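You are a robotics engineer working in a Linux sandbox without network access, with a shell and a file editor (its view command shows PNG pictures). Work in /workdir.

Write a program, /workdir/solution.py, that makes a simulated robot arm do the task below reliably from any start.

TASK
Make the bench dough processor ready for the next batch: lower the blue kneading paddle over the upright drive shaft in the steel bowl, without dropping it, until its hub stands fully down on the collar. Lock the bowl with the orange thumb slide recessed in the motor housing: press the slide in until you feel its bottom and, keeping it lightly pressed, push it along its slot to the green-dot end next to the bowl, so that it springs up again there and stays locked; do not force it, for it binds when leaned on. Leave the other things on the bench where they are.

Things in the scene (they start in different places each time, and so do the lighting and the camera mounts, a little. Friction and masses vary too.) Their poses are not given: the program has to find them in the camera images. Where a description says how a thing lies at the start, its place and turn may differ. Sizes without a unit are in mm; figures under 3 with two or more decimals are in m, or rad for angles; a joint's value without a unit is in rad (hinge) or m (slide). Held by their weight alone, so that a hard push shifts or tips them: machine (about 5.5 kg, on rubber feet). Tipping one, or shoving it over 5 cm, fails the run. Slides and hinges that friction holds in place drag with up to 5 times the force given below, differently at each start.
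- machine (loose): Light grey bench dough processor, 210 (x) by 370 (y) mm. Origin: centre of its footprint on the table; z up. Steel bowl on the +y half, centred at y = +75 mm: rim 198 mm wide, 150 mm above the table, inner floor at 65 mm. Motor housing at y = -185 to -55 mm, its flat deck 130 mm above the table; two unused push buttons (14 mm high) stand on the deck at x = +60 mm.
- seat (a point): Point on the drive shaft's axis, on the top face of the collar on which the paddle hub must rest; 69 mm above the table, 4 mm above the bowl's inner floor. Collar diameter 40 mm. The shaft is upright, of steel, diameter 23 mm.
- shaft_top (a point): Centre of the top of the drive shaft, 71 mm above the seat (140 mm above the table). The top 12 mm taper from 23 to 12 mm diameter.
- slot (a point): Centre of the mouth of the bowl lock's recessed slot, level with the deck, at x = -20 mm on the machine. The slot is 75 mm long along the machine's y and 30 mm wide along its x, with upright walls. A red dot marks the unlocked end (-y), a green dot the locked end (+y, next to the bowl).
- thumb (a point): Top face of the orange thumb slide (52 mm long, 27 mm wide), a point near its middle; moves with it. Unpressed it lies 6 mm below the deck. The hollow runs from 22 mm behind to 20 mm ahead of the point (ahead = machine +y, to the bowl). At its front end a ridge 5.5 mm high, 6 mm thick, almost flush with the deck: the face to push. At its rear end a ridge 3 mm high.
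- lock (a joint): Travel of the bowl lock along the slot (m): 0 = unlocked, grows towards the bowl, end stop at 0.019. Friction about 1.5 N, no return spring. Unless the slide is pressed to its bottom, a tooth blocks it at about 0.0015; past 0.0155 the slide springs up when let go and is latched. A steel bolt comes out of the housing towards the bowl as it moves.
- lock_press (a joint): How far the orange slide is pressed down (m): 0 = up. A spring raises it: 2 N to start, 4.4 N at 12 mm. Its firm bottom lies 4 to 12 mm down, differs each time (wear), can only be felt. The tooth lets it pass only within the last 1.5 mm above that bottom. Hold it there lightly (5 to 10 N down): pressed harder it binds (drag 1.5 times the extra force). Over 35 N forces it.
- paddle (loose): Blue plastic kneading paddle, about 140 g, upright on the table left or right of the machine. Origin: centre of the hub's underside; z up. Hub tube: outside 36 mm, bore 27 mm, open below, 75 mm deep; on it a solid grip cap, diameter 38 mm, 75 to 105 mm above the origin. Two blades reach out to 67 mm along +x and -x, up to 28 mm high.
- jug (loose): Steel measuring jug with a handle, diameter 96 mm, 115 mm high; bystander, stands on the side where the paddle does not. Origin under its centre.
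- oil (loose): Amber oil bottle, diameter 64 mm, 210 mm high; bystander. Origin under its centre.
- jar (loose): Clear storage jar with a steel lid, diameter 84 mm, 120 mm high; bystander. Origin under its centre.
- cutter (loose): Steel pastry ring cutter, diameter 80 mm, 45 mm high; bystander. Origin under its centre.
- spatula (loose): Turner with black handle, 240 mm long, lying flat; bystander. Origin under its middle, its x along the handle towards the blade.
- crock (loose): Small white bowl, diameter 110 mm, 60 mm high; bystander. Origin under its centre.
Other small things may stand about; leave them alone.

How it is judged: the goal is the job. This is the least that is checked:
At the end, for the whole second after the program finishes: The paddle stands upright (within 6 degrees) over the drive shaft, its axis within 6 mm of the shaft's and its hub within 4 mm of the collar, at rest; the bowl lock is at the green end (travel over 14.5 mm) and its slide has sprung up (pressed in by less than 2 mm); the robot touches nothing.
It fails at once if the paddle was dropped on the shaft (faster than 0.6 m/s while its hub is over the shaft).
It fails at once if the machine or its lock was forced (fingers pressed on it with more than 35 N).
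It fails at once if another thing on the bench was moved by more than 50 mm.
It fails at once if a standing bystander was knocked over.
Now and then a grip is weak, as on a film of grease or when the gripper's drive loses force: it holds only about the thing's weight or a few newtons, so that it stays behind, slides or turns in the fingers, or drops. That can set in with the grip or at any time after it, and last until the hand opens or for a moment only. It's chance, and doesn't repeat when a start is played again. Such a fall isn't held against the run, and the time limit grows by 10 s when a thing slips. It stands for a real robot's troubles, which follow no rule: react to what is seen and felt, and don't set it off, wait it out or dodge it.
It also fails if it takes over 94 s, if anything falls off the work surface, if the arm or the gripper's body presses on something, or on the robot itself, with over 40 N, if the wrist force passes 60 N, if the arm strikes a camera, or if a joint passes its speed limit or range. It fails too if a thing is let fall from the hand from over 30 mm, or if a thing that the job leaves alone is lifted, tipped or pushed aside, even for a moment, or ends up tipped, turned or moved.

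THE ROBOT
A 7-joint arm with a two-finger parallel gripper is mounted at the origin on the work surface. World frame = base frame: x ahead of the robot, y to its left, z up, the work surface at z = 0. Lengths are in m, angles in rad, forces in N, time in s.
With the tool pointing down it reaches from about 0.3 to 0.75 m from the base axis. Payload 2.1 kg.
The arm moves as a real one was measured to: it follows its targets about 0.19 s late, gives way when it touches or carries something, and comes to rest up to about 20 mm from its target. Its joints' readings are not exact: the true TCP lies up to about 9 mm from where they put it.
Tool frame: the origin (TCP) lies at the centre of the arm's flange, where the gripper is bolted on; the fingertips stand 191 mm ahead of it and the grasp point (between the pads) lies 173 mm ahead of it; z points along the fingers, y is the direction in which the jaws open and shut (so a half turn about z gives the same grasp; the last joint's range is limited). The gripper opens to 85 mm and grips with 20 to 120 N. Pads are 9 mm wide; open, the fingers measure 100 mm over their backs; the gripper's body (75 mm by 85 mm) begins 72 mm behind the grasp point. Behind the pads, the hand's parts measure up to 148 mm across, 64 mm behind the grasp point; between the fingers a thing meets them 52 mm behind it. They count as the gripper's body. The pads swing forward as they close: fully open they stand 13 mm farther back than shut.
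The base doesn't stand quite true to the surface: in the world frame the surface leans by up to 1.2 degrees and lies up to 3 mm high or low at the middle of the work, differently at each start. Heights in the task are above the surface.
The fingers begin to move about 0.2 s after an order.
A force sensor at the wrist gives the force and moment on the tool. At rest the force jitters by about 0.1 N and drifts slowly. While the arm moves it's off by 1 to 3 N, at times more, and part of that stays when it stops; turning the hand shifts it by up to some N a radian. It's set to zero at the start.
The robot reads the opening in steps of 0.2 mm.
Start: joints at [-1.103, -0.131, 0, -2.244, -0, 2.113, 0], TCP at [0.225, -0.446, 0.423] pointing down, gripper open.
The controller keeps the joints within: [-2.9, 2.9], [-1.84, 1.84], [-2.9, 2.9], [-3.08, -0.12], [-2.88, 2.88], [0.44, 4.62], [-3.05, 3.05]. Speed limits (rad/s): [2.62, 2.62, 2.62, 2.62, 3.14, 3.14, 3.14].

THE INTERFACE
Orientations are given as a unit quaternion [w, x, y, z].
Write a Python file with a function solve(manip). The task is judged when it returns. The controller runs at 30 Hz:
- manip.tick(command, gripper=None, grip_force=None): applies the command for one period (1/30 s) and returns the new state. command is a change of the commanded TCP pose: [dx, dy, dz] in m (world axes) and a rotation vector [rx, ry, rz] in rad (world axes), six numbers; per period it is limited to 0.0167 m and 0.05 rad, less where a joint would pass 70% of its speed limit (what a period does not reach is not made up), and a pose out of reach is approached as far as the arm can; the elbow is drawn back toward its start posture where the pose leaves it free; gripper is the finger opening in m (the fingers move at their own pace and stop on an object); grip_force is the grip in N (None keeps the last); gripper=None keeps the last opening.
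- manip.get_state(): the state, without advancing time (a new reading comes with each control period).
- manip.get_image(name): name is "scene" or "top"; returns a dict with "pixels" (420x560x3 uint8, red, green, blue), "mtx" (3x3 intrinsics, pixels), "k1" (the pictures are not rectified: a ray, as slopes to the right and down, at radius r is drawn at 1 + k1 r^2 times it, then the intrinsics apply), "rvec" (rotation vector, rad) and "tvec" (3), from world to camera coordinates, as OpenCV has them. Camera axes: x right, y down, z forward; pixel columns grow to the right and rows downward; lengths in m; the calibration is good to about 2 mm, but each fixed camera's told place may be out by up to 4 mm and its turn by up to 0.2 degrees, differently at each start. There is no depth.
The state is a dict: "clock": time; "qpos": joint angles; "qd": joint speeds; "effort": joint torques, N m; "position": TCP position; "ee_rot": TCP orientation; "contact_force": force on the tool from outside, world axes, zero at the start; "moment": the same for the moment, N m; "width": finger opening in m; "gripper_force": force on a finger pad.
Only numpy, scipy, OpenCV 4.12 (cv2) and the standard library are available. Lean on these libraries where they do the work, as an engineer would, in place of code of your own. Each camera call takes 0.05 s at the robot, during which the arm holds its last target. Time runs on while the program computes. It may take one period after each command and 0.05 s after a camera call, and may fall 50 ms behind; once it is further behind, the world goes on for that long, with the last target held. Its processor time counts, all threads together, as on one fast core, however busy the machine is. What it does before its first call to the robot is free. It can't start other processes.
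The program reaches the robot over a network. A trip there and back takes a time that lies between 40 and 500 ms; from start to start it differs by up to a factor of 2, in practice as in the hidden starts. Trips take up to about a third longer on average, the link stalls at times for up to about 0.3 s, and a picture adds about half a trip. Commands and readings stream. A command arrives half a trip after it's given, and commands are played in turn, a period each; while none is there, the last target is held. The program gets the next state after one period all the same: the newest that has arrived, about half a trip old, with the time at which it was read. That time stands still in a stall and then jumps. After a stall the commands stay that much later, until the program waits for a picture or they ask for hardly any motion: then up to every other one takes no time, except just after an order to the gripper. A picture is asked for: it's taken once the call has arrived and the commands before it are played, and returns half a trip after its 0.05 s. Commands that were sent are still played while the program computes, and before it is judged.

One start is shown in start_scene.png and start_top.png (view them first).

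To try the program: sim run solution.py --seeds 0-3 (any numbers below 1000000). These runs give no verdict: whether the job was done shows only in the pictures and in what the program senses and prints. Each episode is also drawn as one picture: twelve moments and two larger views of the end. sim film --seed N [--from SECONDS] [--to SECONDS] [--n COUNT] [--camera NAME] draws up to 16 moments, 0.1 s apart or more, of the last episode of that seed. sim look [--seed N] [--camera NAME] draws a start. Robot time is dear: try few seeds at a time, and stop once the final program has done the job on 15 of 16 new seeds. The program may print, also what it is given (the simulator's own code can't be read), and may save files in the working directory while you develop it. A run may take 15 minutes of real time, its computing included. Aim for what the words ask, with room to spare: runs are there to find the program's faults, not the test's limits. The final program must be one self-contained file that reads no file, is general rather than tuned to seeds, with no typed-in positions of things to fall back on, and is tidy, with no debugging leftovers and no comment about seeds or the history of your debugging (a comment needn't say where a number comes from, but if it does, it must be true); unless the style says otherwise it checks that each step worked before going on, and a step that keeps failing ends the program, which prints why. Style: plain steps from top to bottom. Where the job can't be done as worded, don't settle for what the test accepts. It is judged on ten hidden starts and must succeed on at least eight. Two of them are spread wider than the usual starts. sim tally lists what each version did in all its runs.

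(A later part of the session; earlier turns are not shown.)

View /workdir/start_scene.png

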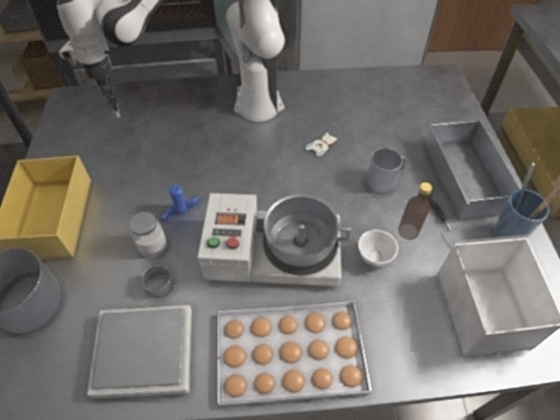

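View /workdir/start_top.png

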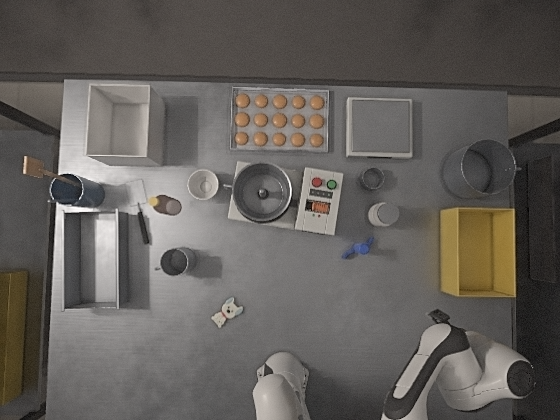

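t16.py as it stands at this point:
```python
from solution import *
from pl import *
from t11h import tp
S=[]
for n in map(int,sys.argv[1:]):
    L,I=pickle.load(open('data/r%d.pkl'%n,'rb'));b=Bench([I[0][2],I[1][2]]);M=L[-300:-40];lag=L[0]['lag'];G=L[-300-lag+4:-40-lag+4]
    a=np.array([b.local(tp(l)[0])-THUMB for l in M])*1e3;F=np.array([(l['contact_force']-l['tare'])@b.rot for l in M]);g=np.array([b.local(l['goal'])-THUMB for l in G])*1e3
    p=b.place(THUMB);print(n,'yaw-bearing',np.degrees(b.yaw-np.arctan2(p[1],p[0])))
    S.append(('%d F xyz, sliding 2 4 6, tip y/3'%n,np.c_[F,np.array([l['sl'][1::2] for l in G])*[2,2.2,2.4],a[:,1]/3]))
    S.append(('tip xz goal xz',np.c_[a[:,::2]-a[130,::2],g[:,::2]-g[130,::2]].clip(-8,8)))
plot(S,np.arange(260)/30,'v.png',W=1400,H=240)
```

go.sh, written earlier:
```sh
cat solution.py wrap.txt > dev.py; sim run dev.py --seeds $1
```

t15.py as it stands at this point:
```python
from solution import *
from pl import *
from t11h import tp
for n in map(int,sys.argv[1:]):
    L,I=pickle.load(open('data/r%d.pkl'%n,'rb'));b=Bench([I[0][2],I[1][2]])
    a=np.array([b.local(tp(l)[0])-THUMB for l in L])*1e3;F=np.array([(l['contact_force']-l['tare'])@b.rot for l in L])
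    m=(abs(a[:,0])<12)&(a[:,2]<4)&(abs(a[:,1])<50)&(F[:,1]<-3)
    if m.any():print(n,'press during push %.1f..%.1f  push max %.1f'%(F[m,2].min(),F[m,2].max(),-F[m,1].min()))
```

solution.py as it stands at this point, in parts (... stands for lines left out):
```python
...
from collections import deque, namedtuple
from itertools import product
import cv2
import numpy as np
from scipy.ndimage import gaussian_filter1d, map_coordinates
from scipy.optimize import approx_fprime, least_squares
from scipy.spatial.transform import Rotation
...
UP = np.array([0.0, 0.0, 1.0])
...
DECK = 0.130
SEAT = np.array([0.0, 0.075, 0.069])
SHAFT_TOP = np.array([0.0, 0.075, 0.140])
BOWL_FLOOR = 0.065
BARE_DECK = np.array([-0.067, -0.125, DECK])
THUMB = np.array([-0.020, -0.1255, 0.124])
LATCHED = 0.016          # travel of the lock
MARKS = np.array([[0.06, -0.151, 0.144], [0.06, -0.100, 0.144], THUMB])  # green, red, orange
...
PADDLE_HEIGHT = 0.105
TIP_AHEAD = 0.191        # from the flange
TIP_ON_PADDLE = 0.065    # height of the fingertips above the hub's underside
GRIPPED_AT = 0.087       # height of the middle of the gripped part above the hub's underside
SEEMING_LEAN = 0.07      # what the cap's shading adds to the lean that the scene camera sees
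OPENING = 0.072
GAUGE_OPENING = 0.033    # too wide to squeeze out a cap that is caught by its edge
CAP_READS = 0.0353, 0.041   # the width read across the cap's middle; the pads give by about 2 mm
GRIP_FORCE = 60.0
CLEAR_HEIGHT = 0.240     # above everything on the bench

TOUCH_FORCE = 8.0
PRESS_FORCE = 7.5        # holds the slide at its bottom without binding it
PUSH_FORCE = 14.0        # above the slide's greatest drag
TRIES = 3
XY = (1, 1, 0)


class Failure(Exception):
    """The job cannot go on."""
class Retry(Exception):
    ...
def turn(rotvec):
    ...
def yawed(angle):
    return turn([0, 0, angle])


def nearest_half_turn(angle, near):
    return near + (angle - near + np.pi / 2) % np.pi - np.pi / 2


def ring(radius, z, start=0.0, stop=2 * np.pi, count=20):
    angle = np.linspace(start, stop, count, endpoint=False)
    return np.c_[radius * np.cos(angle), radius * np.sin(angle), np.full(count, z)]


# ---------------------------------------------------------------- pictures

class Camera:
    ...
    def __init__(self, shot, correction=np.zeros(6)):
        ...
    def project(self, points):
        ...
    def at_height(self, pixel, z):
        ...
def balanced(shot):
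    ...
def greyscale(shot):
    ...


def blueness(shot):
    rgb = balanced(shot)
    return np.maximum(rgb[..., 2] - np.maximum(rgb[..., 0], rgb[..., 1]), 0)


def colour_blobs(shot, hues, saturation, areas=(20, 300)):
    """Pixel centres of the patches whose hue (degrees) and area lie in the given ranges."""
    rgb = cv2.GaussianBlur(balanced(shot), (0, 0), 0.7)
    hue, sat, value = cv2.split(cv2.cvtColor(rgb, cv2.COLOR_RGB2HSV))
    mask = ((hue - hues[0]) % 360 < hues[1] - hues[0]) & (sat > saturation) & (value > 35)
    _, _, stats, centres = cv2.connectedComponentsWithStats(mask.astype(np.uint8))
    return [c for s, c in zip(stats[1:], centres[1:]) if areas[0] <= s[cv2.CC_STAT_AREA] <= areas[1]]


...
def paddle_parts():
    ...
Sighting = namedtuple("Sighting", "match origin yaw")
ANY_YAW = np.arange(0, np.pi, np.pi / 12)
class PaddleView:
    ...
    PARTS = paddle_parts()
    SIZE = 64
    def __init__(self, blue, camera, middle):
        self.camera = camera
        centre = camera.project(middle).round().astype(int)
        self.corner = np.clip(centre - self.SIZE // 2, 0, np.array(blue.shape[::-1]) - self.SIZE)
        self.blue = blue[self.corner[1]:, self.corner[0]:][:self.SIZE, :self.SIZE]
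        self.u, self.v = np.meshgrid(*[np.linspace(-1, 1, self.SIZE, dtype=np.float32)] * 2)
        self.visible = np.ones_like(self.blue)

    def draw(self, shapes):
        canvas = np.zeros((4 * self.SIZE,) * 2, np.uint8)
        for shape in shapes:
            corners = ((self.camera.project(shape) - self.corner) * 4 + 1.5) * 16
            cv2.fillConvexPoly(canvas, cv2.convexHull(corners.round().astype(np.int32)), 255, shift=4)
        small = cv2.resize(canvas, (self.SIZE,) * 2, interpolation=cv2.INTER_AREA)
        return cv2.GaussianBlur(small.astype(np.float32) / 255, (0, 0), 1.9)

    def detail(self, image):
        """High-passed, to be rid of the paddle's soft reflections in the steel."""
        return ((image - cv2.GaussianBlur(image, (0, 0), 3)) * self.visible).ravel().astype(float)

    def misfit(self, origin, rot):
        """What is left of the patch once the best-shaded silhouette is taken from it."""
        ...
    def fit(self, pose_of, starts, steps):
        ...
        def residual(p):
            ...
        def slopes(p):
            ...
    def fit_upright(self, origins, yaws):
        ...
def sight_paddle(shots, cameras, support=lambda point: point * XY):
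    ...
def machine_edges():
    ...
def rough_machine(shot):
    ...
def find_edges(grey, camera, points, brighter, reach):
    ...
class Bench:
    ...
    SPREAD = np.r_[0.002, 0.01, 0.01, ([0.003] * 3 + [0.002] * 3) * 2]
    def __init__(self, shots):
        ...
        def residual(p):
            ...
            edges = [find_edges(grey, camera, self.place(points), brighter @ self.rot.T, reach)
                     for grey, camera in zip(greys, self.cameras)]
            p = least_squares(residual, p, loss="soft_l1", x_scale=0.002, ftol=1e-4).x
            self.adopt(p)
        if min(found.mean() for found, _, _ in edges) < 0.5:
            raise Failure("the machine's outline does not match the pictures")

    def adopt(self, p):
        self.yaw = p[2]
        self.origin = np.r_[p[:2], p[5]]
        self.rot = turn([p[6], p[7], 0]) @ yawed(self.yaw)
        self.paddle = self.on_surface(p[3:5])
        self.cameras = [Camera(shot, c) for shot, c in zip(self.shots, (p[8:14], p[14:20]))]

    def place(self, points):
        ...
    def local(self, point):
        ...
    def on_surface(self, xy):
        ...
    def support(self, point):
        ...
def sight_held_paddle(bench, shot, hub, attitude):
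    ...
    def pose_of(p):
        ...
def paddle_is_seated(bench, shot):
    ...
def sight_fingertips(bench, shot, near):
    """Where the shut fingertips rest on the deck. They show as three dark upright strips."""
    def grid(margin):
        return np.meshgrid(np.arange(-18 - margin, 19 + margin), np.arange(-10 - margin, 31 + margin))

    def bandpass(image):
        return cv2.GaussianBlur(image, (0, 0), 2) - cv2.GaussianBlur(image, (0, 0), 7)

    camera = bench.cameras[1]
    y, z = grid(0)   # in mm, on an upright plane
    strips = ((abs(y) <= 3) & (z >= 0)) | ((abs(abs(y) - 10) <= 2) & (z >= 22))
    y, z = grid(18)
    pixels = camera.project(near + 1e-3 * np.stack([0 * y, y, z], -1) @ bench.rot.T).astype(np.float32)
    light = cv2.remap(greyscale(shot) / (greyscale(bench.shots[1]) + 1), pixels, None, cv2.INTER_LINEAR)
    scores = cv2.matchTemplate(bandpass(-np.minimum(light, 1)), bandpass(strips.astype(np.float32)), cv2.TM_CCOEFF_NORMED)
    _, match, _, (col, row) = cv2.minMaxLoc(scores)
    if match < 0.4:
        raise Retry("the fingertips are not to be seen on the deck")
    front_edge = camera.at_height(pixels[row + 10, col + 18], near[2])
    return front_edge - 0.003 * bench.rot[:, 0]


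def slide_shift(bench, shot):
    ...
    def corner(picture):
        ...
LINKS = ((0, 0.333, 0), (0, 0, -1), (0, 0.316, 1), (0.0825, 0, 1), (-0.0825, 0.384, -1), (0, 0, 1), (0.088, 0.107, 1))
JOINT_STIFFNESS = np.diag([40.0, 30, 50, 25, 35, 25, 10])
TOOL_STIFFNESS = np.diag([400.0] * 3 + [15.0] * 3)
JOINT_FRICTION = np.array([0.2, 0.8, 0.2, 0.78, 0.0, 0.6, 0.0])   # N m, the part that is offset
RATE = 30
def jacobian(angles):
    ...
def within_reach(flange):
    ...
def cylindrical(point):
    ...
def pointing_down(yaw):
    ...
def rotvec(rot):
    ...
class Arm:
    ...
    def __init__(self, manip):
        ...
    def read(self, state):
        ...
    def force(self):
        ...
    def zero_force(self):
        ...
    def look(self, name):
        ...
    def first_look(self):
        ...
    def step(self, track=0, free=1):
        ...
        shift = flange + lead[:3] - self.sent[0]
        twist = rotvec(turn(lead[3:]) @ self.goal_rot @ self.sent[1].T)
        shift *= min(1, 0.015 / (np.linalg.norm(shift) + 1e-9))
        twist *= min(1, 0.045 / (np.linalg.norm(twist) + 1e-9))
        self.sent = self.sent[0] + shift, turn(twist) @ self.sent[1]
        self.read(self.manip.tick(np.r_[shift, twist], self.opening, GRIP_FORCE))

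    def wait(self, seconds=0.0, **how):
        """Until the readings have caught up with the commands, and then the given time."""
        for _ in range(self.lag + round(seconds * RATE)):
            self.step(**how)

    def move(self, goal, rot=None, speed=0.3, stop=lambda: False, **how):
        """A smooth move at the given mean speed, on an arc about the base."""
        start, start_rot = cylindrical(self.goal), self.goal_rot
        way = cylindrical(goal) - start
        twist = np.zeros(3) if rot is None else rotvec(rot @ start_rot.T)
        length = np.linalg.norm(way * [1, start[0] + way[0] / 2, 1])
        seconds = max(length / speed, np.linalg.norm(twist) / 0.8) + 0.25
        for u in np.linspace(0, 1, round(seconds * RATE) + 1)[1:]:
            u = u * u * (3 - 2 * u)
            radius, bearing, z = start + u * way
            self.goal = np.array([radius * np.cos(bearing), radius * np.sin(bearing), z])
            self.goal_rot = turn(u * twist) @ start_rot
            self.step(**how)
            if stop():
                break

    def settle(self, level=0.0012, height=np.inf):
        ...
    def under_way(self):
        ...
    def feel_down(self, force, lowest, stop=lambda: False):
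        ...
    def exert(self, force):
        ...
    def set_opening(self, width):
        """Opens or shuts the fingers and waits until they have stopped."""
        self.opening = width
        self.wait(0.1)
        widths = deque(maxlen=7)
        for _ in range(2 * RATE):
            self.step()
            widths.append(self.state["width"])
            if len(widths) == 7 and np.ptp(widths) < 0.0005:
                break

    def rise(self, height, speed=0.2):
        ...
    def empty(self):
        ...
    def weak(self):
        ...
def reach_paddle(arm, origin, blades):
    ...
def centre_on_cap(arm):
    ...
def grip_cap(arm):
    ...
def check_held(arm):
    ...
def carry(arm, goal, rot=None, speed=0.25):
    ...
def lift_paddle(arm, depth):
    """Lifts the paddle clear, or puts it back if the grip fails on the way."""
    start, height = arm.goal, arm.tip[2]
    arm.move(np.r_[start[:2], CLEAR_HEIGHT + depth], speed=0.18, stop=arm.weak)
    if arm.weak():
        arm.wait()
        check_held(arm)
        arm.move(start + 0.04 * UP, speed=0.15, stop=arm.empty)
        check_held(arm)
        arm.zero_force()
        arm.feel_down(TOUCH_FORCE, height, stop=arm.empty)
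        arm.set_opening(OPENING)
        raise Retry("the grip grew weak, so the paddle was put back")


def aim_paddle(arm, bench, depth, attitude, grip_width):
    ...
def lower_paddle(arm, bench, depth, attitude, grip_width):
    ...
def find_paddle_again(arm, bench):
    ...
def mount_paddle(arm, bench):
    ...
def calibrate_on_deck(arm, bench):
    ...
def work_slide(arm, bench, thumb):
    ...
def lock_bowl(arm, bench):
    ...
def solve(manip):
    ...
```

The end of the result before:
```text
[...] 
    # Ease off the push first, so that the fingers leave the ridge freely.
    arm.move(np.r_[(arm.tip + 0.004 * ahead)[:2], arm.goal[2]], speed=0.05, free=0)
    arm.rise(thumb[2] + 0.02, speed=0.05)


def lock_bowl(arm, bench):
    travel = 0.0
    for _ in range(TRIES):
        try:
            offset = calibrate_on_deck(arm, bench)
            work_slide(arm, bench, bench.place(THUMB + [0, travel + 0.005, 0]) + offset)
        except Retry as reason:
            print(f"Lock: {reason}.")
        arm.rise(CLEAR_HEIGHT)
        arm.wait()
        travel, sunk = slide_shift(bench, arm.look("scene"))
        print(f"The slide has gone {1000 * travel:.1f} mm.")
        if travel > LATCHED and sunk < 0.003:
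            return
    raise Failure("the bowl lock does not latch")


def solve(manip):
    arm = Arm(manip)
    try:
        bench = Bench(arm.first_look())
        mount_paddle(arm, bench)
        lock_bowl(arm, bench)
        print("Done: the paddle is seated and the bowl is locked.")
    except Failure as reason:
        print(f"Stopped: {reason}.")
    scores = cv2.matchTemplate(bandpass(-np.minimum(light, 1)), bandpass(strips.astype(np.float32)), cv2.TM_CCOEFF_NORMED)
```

```bash
cd /workdir; python3 - <<'E'
s=open('solution.py').read()
def rep(a,b):
    global s
    assert s.count(a)==1,a
    s=s.replace(a,b)
rep('''def ring(radius, z, start=0.0, stop=2 * np.pi, count=20):
    angle = np.linspace(start, stop, count, endpoint=False)
    return np.c_[radius * np.cos(angle), radius * np.sin(angle), np.full(count, z)]''','''def ring(radius, z):
    angle = np.linspace(0, 2 * np.pi, 20, endpoint=False)
    return np.c_[radius * np.cos(angle), radius * np.sin(angle), np.full(len(angle), z)]''')
rep("        self.visible = np.ones_like(self.blue)\n","")
rep('''    def detail(self, image):''','''    @staticmethod
    def detail(image):''')
rep("((image - cv2.GaussianBlur(image, (0, 0), 3)) * self.visible).ravel()","(image - cv2.GaussianBlur(image, (0, 0), 3)).ravel()")
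rep(", areas=(20, 300)):","):")
rep("Pixel centres of the patches whose hue (degrees) and area lie in the given ranges.","Pixel centres of the button-sized patches whose hue (degrees) lies in the given range.")
rep("areas[0] <= s[cv2.CC_STAT_AREA] <= areas[1]","20 <= s[cv2.CC_STAT_AREA] <= 300")
rep("def wait(self, seconds=0.0, **how):","def wait(self, seconds=0.0):")
rep('''RATE)):
            self.step(**how)

''','''RATE)):
            self.step()

''')
rep('''    scores = cv2.matchTemplate(bandpass(-np.minimum(light, 1)), bandpass(strips.astype(np.float32)), cv2.TM_CCOEFF_NORMED)''','''    darkness = bandpass(-np.minimum(light, 1))
    scores = cv2.matchTemplate(darkness, bandpass(strips.astype(np.float32)), cv2.TM_CCOEFF_NORMED)''')
rep('''    def adopt(self, p):
''','''    def adopt(self, p):
        """p: the machine's x, y and yaw, the paddle's x and y, and then the terms of SPREAD."""
''')
rep('''    arm.move(np.r_[start[:2], CLEAR_HEIGHT + depth], speed=0.18, stop=arm.weak)
    if arm.weak():
        arm.wait()
        check_held(arm)
        arm.move(start + 0.04 * UP, speed=0.15, stop=arm.empty)
        check_held(arm)
        arm.zero_force()
        arm.feel_down(TOUCH_FORCE, height, stop=arm.empty)
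        arm.set_opening(OPENING)
        raise Retry("the grip grew weak, so the paddle was put back")
''','''    clear = np.r_[start[:2], CLEAR_HEIGHT + depth]
    arm.move(clear, speed=0.18, stop=arm.weak)
    if arm.weak():
        check_held(arm)
        carry(arm, start + 0.04 * UP, speed=0.15)
        if not arm.weak():
            carry(arm, clear, speed=0.18)
            return
        arm.wait()
        arm.zero_force()
        arm.feel_down(TOUCH_FORCE, height, stop=arm.empty)
        check_held(arm)
        arm.set_opening(OPENING)
        raise Retry("the grip grew weak, so the paddle was put back")
''')
rep("Lifts the paddle clear, or puts it back if the grip fails on the way.","Lifts the paddle clear. If the grip weakens on the way, it goes back down, to be gripped afresh.")
open('solution.py','w').write(s)
E
cat > inj.txt <<'E'

_n={'aim':0,'cal':0}
_a=aim_paddle;_c=calibrate_on_deck
def aim_paddle(*a):
    _n['aim']+=1;h=_a(*a);print('hang',h,a[0].state['clock'])
    return h+(np.array([.013,0,0]) if _n['aim']==1 else 0)
def calibrate_on_deck(*a):
    _n['cal']+=1
    return _c(*a)+(np.array([-.016,0,0]) if _n['cal']==1 else 0)
E
cat solution.py inj.txt wrap.txt > dev_miss.py; sim run dev_miss.py --seeds 23; sh go.sh 13
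sed -i 's/&(F\[:,1\]<-3)/\&(F[:,1]<-4.5)/' t15.py; python3 t15.py 22 23 24; python3 t16.py 22 23 24
```

View /workdir/v.png

```text
seed 23: ran (70.44 s, 0.43 s of it while the program computed)
  peaks (forces smoothed over 0.04 s; joint_speed as a share of its limit): {'wrist_N': 15.46, 'joint_speed': 0.21}
  printed:
    hang [ 0.00036709  0.00443088 -0.06474745] 15.3917
    The hub is not down on the collar; aiming again.
    hang [-0.00332746  0.00413632 -0.06969688] 22.875
    Lock: the fingertips missed the slot.
    The slide has gone 0.0 mm.
    The slide has gone 17.5 mm.
    Done: the paddle is seated and the bowl is locked.
    log 23
seed 23 drawn, picture: /workdir/pics/film_37_23.png
1 run
seed 13: ran (59.81 s, 0.37 s of it while the program computed)
  peaks (forces smoothed over 0.04 s; joint_speed as a share of its limit): {'wrist_N': 16.81, 'joint_speed': 0.4}
  printed:
    The slide has gone 17.3 mm.
    Done: the paddle is seated and the bowl is locked.
    log 24
seed 13 drawn, picture: /workdir/pics/film_38_13.png
1 run
22 press during push 7.1..8.1  push max 13.9
23 press during push 6.9..8.1  push max 13.6
24 press during push 5.3..9.6  push max 14.1
22 yaw-bearing 4.596292006744506
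23 yaw-bearing 7.269889220282905
24 yaw-bearing -1.329437869192963
```

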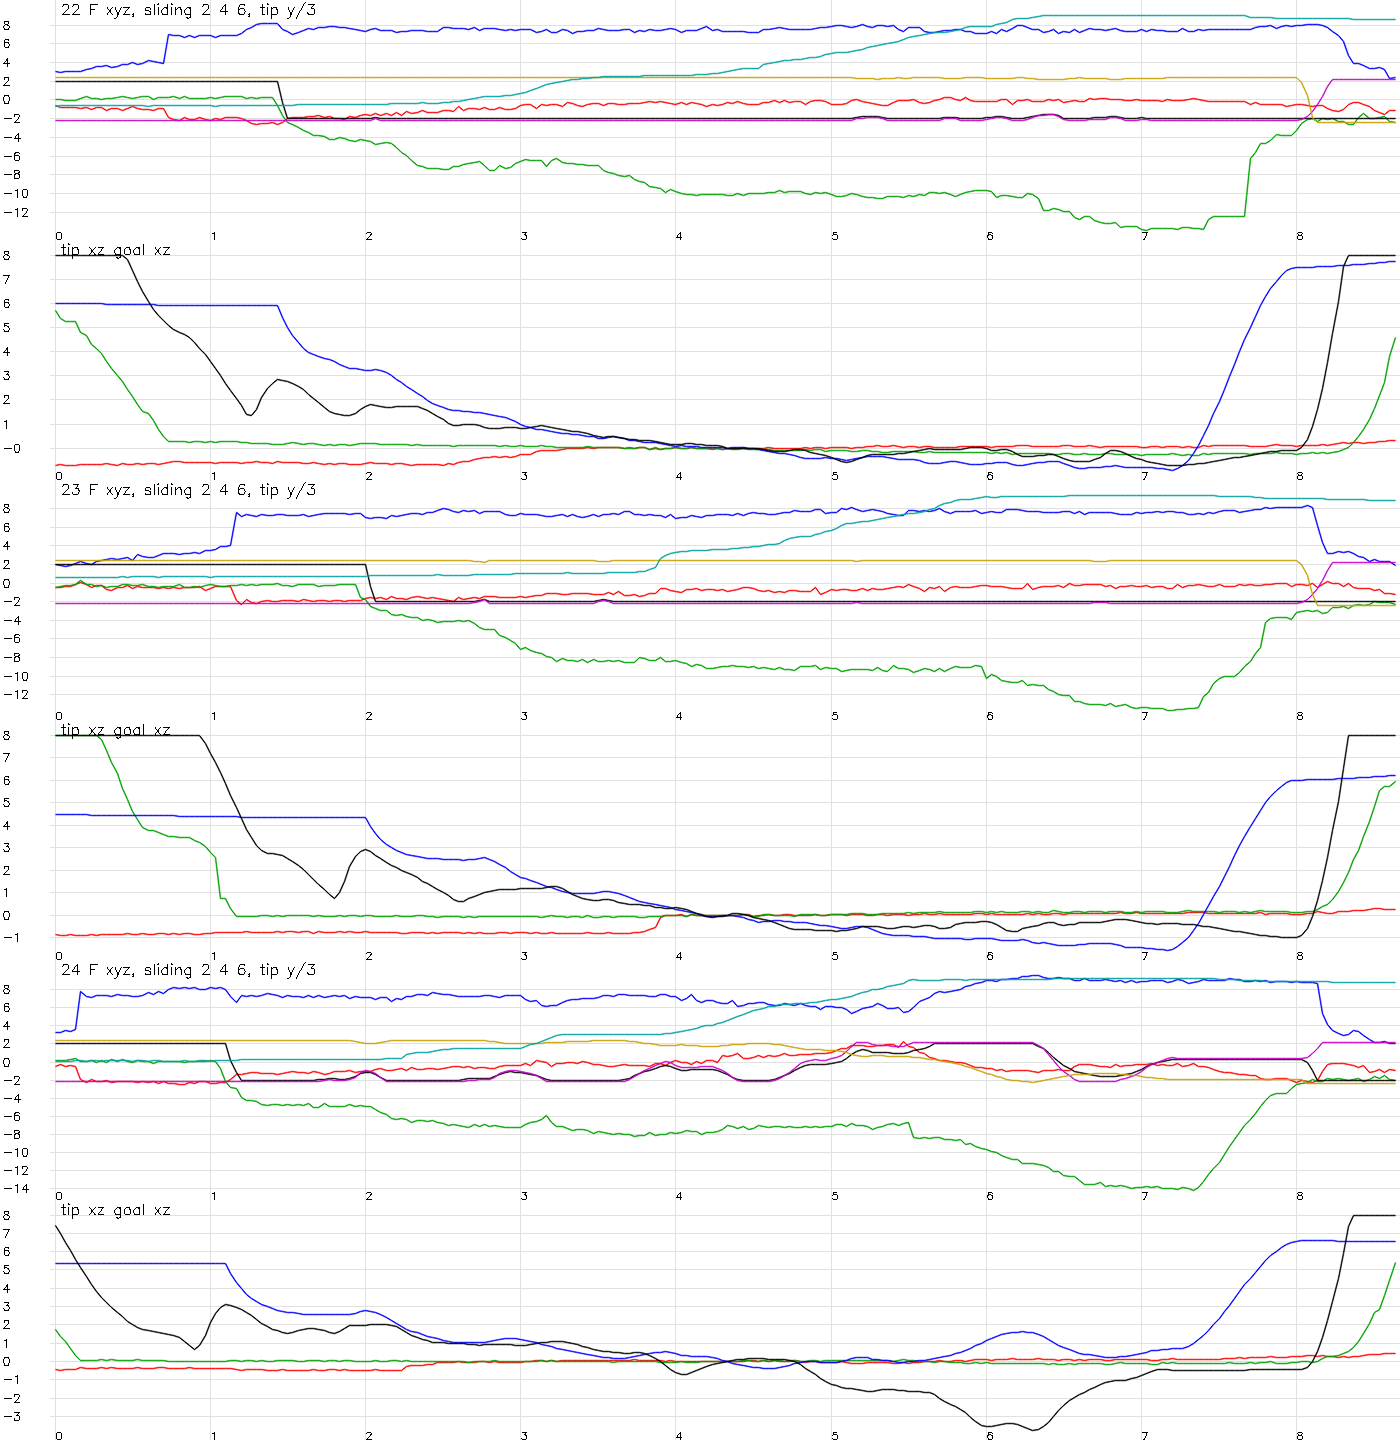

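```bash
cd /workdir; sed -i 's/^PUSH_FORCE = 14.0/PUSH_FORCE = 15.0/' solution.py; sim run solution.py --seeds 100-107
```

```text
seed 100: ran (56.23 s, 0.33 s of it while the program computed)
  peaks (forces smoothed over 0.04 s; joint_speed as a share of its limit): {'wrist_N': 15.67, 'joint_speed': 0.28}
  printed:
    The slide has gone 18.0 mm.
    Done: the paddle is seated and the bowl is locked.
seed 101: ran (49.46 s, 0.33 s of it while the program computed)
  peaks (forces smoothed over 0.04 s; joint_speed as a share of its limit): {'wrist_N': 16.03, 'joint_speed': 0.22}
  printed:
    The slide has gone 18.5 mm.
    Done: the paddle is seated and the bowl is locked.
seed 102: ran (50.38 s, 0.36 s of it while the program computed)
  peaks (forces smoothed over 0.04 s; joint_speed as a share of its limit): {'wrist_N': 16.22, 'joint_speed': 0.22}
  printed:
    The slide has gone 18.5 mm.
    Done: the paddle is seated and the bowl is locked.
seed 103: ran (59.24 s, 0.28 s of it while the program computed)
  peaks (forces smoothed over 0.04 s; joint_speed as a share of its limit): {'wrist_N': 15.65, 'joint_speed': 0.3}
  printed:
    The slide has gone 18.0 mm.
    Done: the paddle is seated and the bowl is locked.
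seed 104: ran (46.94 s, 0.28 s of it while the program computed)
  peaks (forces smoothed over 0.04 s; joint_speed as a share of its limit): {'wrist_N': 15.25, 'joint_speed': 0.21}
  printed:
    The slide has gone 17.3 mm.
    Done: the paddle is seated and the bowl is locked.
seed 105: ran (56.56 s, 0.29 s of it while the program computed)
  peaks (forces smoothed over 0.04 s; joint_speed as a share of its limit): {'wrist_N': 15.83, 'joint_speed': 0.47}
  printed:
    The slide has gone 17.0 mm.
    Done: the paddle is seated and the bowl is locked.
seed 106: ran (49.11 s, 0.33 s of it while the program computed)
  peaks (forces smoothed over 0.04 s; joint_speed as a share of its limit): {'wrist_N': 17.09, 'joint_speed': 0.22}
  printed:
    The slide has gone 17.5 mm.
    Done: the paddle is seated and the bowl is locked.
seed 107: ran (48.04 s, 0.28 s of it while the program computed)
  peaks (forces smoothed over 0.04 s; joint_speed as a share of its limit): {'wrist_N': 15.91, 'joint_speed': 0.44}
  printed:
    The slide has gone 17.0 mm.
    Done: the paddle is seated and the bowl is locked.
seed 100 drawn, picture: /workdir/pics/film_46_100.png
seed 101 drawn, picture: /workdir/pics/film_46_101.png
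seed 102 drawn, picture: /workdir/pics/film_46_102.png
seed 103 drawn, picture: /workdir/pics/film_46_103.png
seed 104 drawn, picture: /workdir/pics/film_46_104.png
seed 105 drawn, picture: /workdir/pics/film_46_105.png
seed 106 drawn, picture: /workdir/pics/film_46_106.png
seed 107 drawn, picture: /workdir/pics/film_46_107.png
8 run
```

```bash
cd /workdir; sim run solution.py --seeds 108-115 | grep -v drawn; sim tally; python3 -c "
import cv2,glob,numpy as np
o=[]
for s in range(100,116):
  im=cv2.imread(glob.glob('pics/film_*_%d.png'%s)[0]);x=cv2.resize(im[850:1000,790:1030],None,fx=2,fy=2,interpolation=cv2.INTER_CUBIC);cv2.putText(x,str(s),(4,18),0,.6,(0,255,255),2);o.append(x)
cv2.imwrite('w.png',np.vstack([np.hstack(o[i:i+4]) for i in range(0,16,4)]))"
```

View /workdir/w.png

```text
seed 108: ran (58.41 s, 0.32 s of it while the program computed)
  peaks (forces smoothed over 0.04 s; joint_speed as a share of its limit): {'wrist_N': 15.94, 'joint_speed': 0.36}
  printed:
    The slide has gone 17.8 mm.
    Done: the paddle is seated and the bowl is locked.
seed 109: ran (57.61 s, 0.37 s of it while the program computed)
  peaks (forces smoothed over 0.04 s; joint_speed as a share of its limit): {'wrist_N': 15.93, 'joint_speed': 0.33}
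  printed:
    The grip is weak; gripping again.
    The slide has gone 18.3 mm.
    Done: the paddle is seated and the bowl is locked.
seed 110: ran (53.45 s, 0.44 s of it while the program computed)
  peaks (forces smoothed over 0.04 s; joint_speed as a share of its limit): {'wrist_N': 15.81, 'joint_speed': 0.23}
  printed:
    The slide has gone 18.0 mm.
    Done: the paddle is seated and the bowl is locked.
seed 111: ran (58.36 s, 0.35 s of it while the program computed)
  peaks (forces smoothed over 0.04 s; joint_speed as a share of its limit): {'wrist_N': 16.84, 'joint_speed': 0.25}
  printed:
    The slide has gone 17.8 mm.
    Done: the paddle is seated and the bowl is locked.
seed 112: ran (55.49 s, 0.34 s of it while the program computed)
  peaks (forces smoothed over 0.04 s; joint_speed as a share of its limit): {'wrist_N': 15.88, 'joint_speed': 0.28}
  printed:
    The slide has gone 17.5 mm.
    Done: the paddle is seated and the bowl is locked.
seed 113: ran (60.73 s, 0.27 s of it while the program computed)
  peaks (forces smoothed over 0.04 s; joint_speed as a share of its limit): {'wrist_N': 16.25, 'joint_speed': 0.36}
  printed:
    The slide has gone 17.8 mm.
    Done: the paddle is seated and the bowl is locked.
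seed 114: ran (57.78 s, 0.28 s of it while the program computed)
  peaks (forces smoothed over 0.04 s; joint_speed as a share of its limit): {'wrist_N': 15.72, 'joint_speed': 0.29}
  printed:
    The slide has gone 19.5 mm.
    Done: the paddle is seated and the bowl is locked.
seed 115: ran (50.33 s, 0.3 s of it while the program computed)
  peaks (forces smoothed over 0.04 s; joint_speed as a share of its limit): {'wrist_N': 15.74, 'joint_speed': 0.26}
  printed:
    The slide has gone 17.8 mm.
    Done: the paddle is seated and the bowl is locked.
8 run
version 1, grab.py: 12 runs, on seeds 0-11; peak wrist force 0 N, highest fall 0 mm, largest shift of a thing to be left alone 0 mm
version 2, exp1.py: 1 runs, on seeds 0; peak wrist force 19 N, highest fall 0 mm, largest shift of a thing to be left alone 0 mm
version 3, dev.py: 1 runs, on seeds 0; peak wrist force 15 N, highest fall 0 mm, largest shift of a thing to be left alone 0 mm
version 4, dev.py: 4 runs, on seeds 1,3,5,8; peak wrist force 16 N, highest fall 0 mm, largest shift of a thing to be left alone 0 mm
version 5, dev.py: 6 runs, on seeds 12-17; peak wrist force 24 N, highest fall 0 mm, largest shift of a thing to be left alone 0 mm
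version 6, dev.py: 6 runs, on seeds 13,18-22; peak wrist force 16 N, highest fall 0 mm, largest shift of a thing to be left alone 0 mm
version 7, dev.py: 4 runs, on seeds 12-13,16,21; peak wrist force 16 N, highest fall 0 mm, largest shift of a thing to be left alone 0 mm
version 8, dev_miss.py: 1 runs, on seeds 23; peak wrist force 8 N, highest fall 0 mm, largest shift of a thing to be left alone 0 mm
version 9, dev_turn.py: 1 runs, on seeds 24; peak wrist force 16 N, highest fall 0 mm, largest shift of a thing to be left alone 0 mm
version 10, dev_miss.py: 1 runs, on seeds 23; peak wrist force 16 N, highest fall 0 mm, largest shift of a thing to be left alone 0 mm
version 11, dev.py: 1 runs, on seeds 13; peak wrist force 17 N, highest fall 0 mm, largest shift of a thing to be left alone 0 mm
version 12, solution.py as it stands: 16 runs, on seeds 100-115; peak wrist force 17 N, highest fall 0 mm, largest shift of a thing to be left alone 0 mm
```

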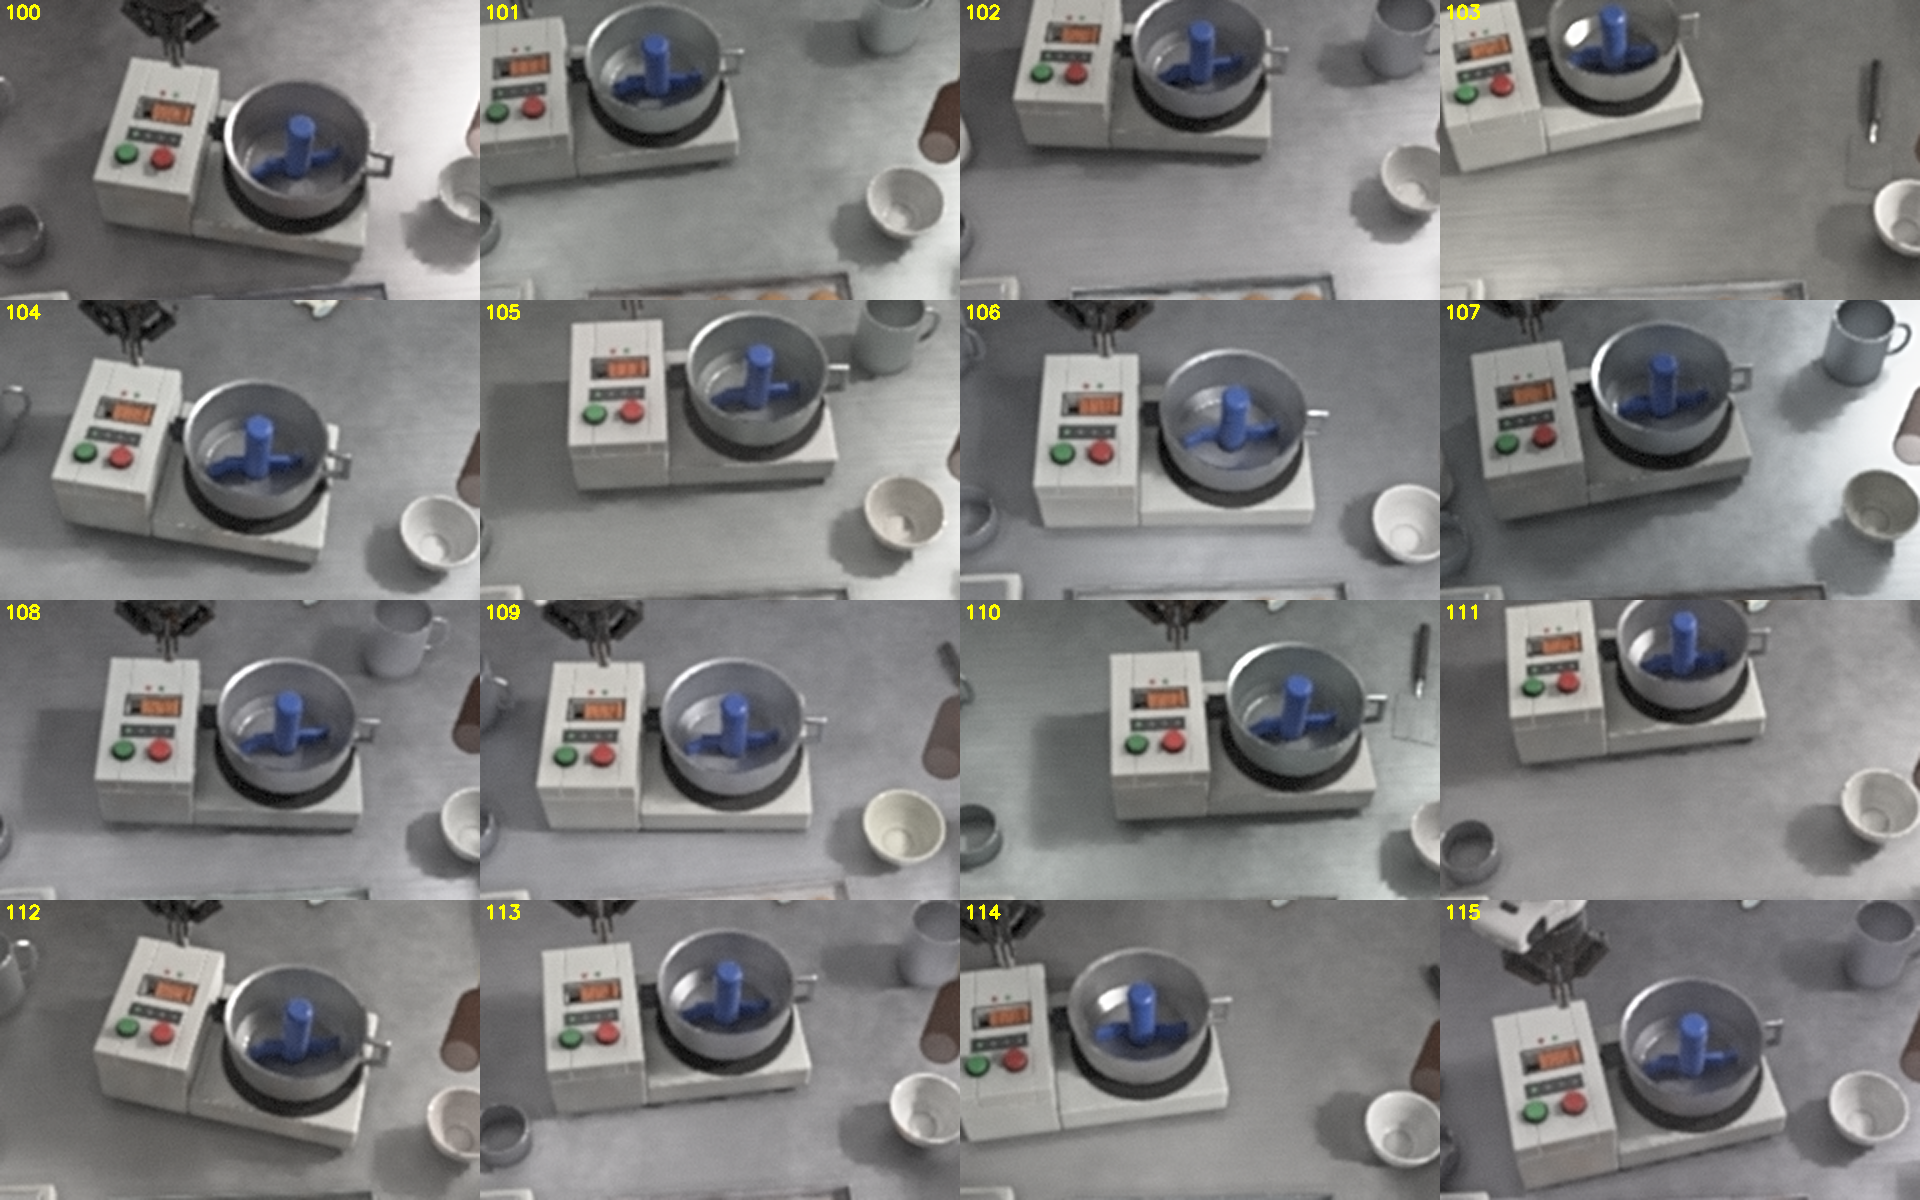

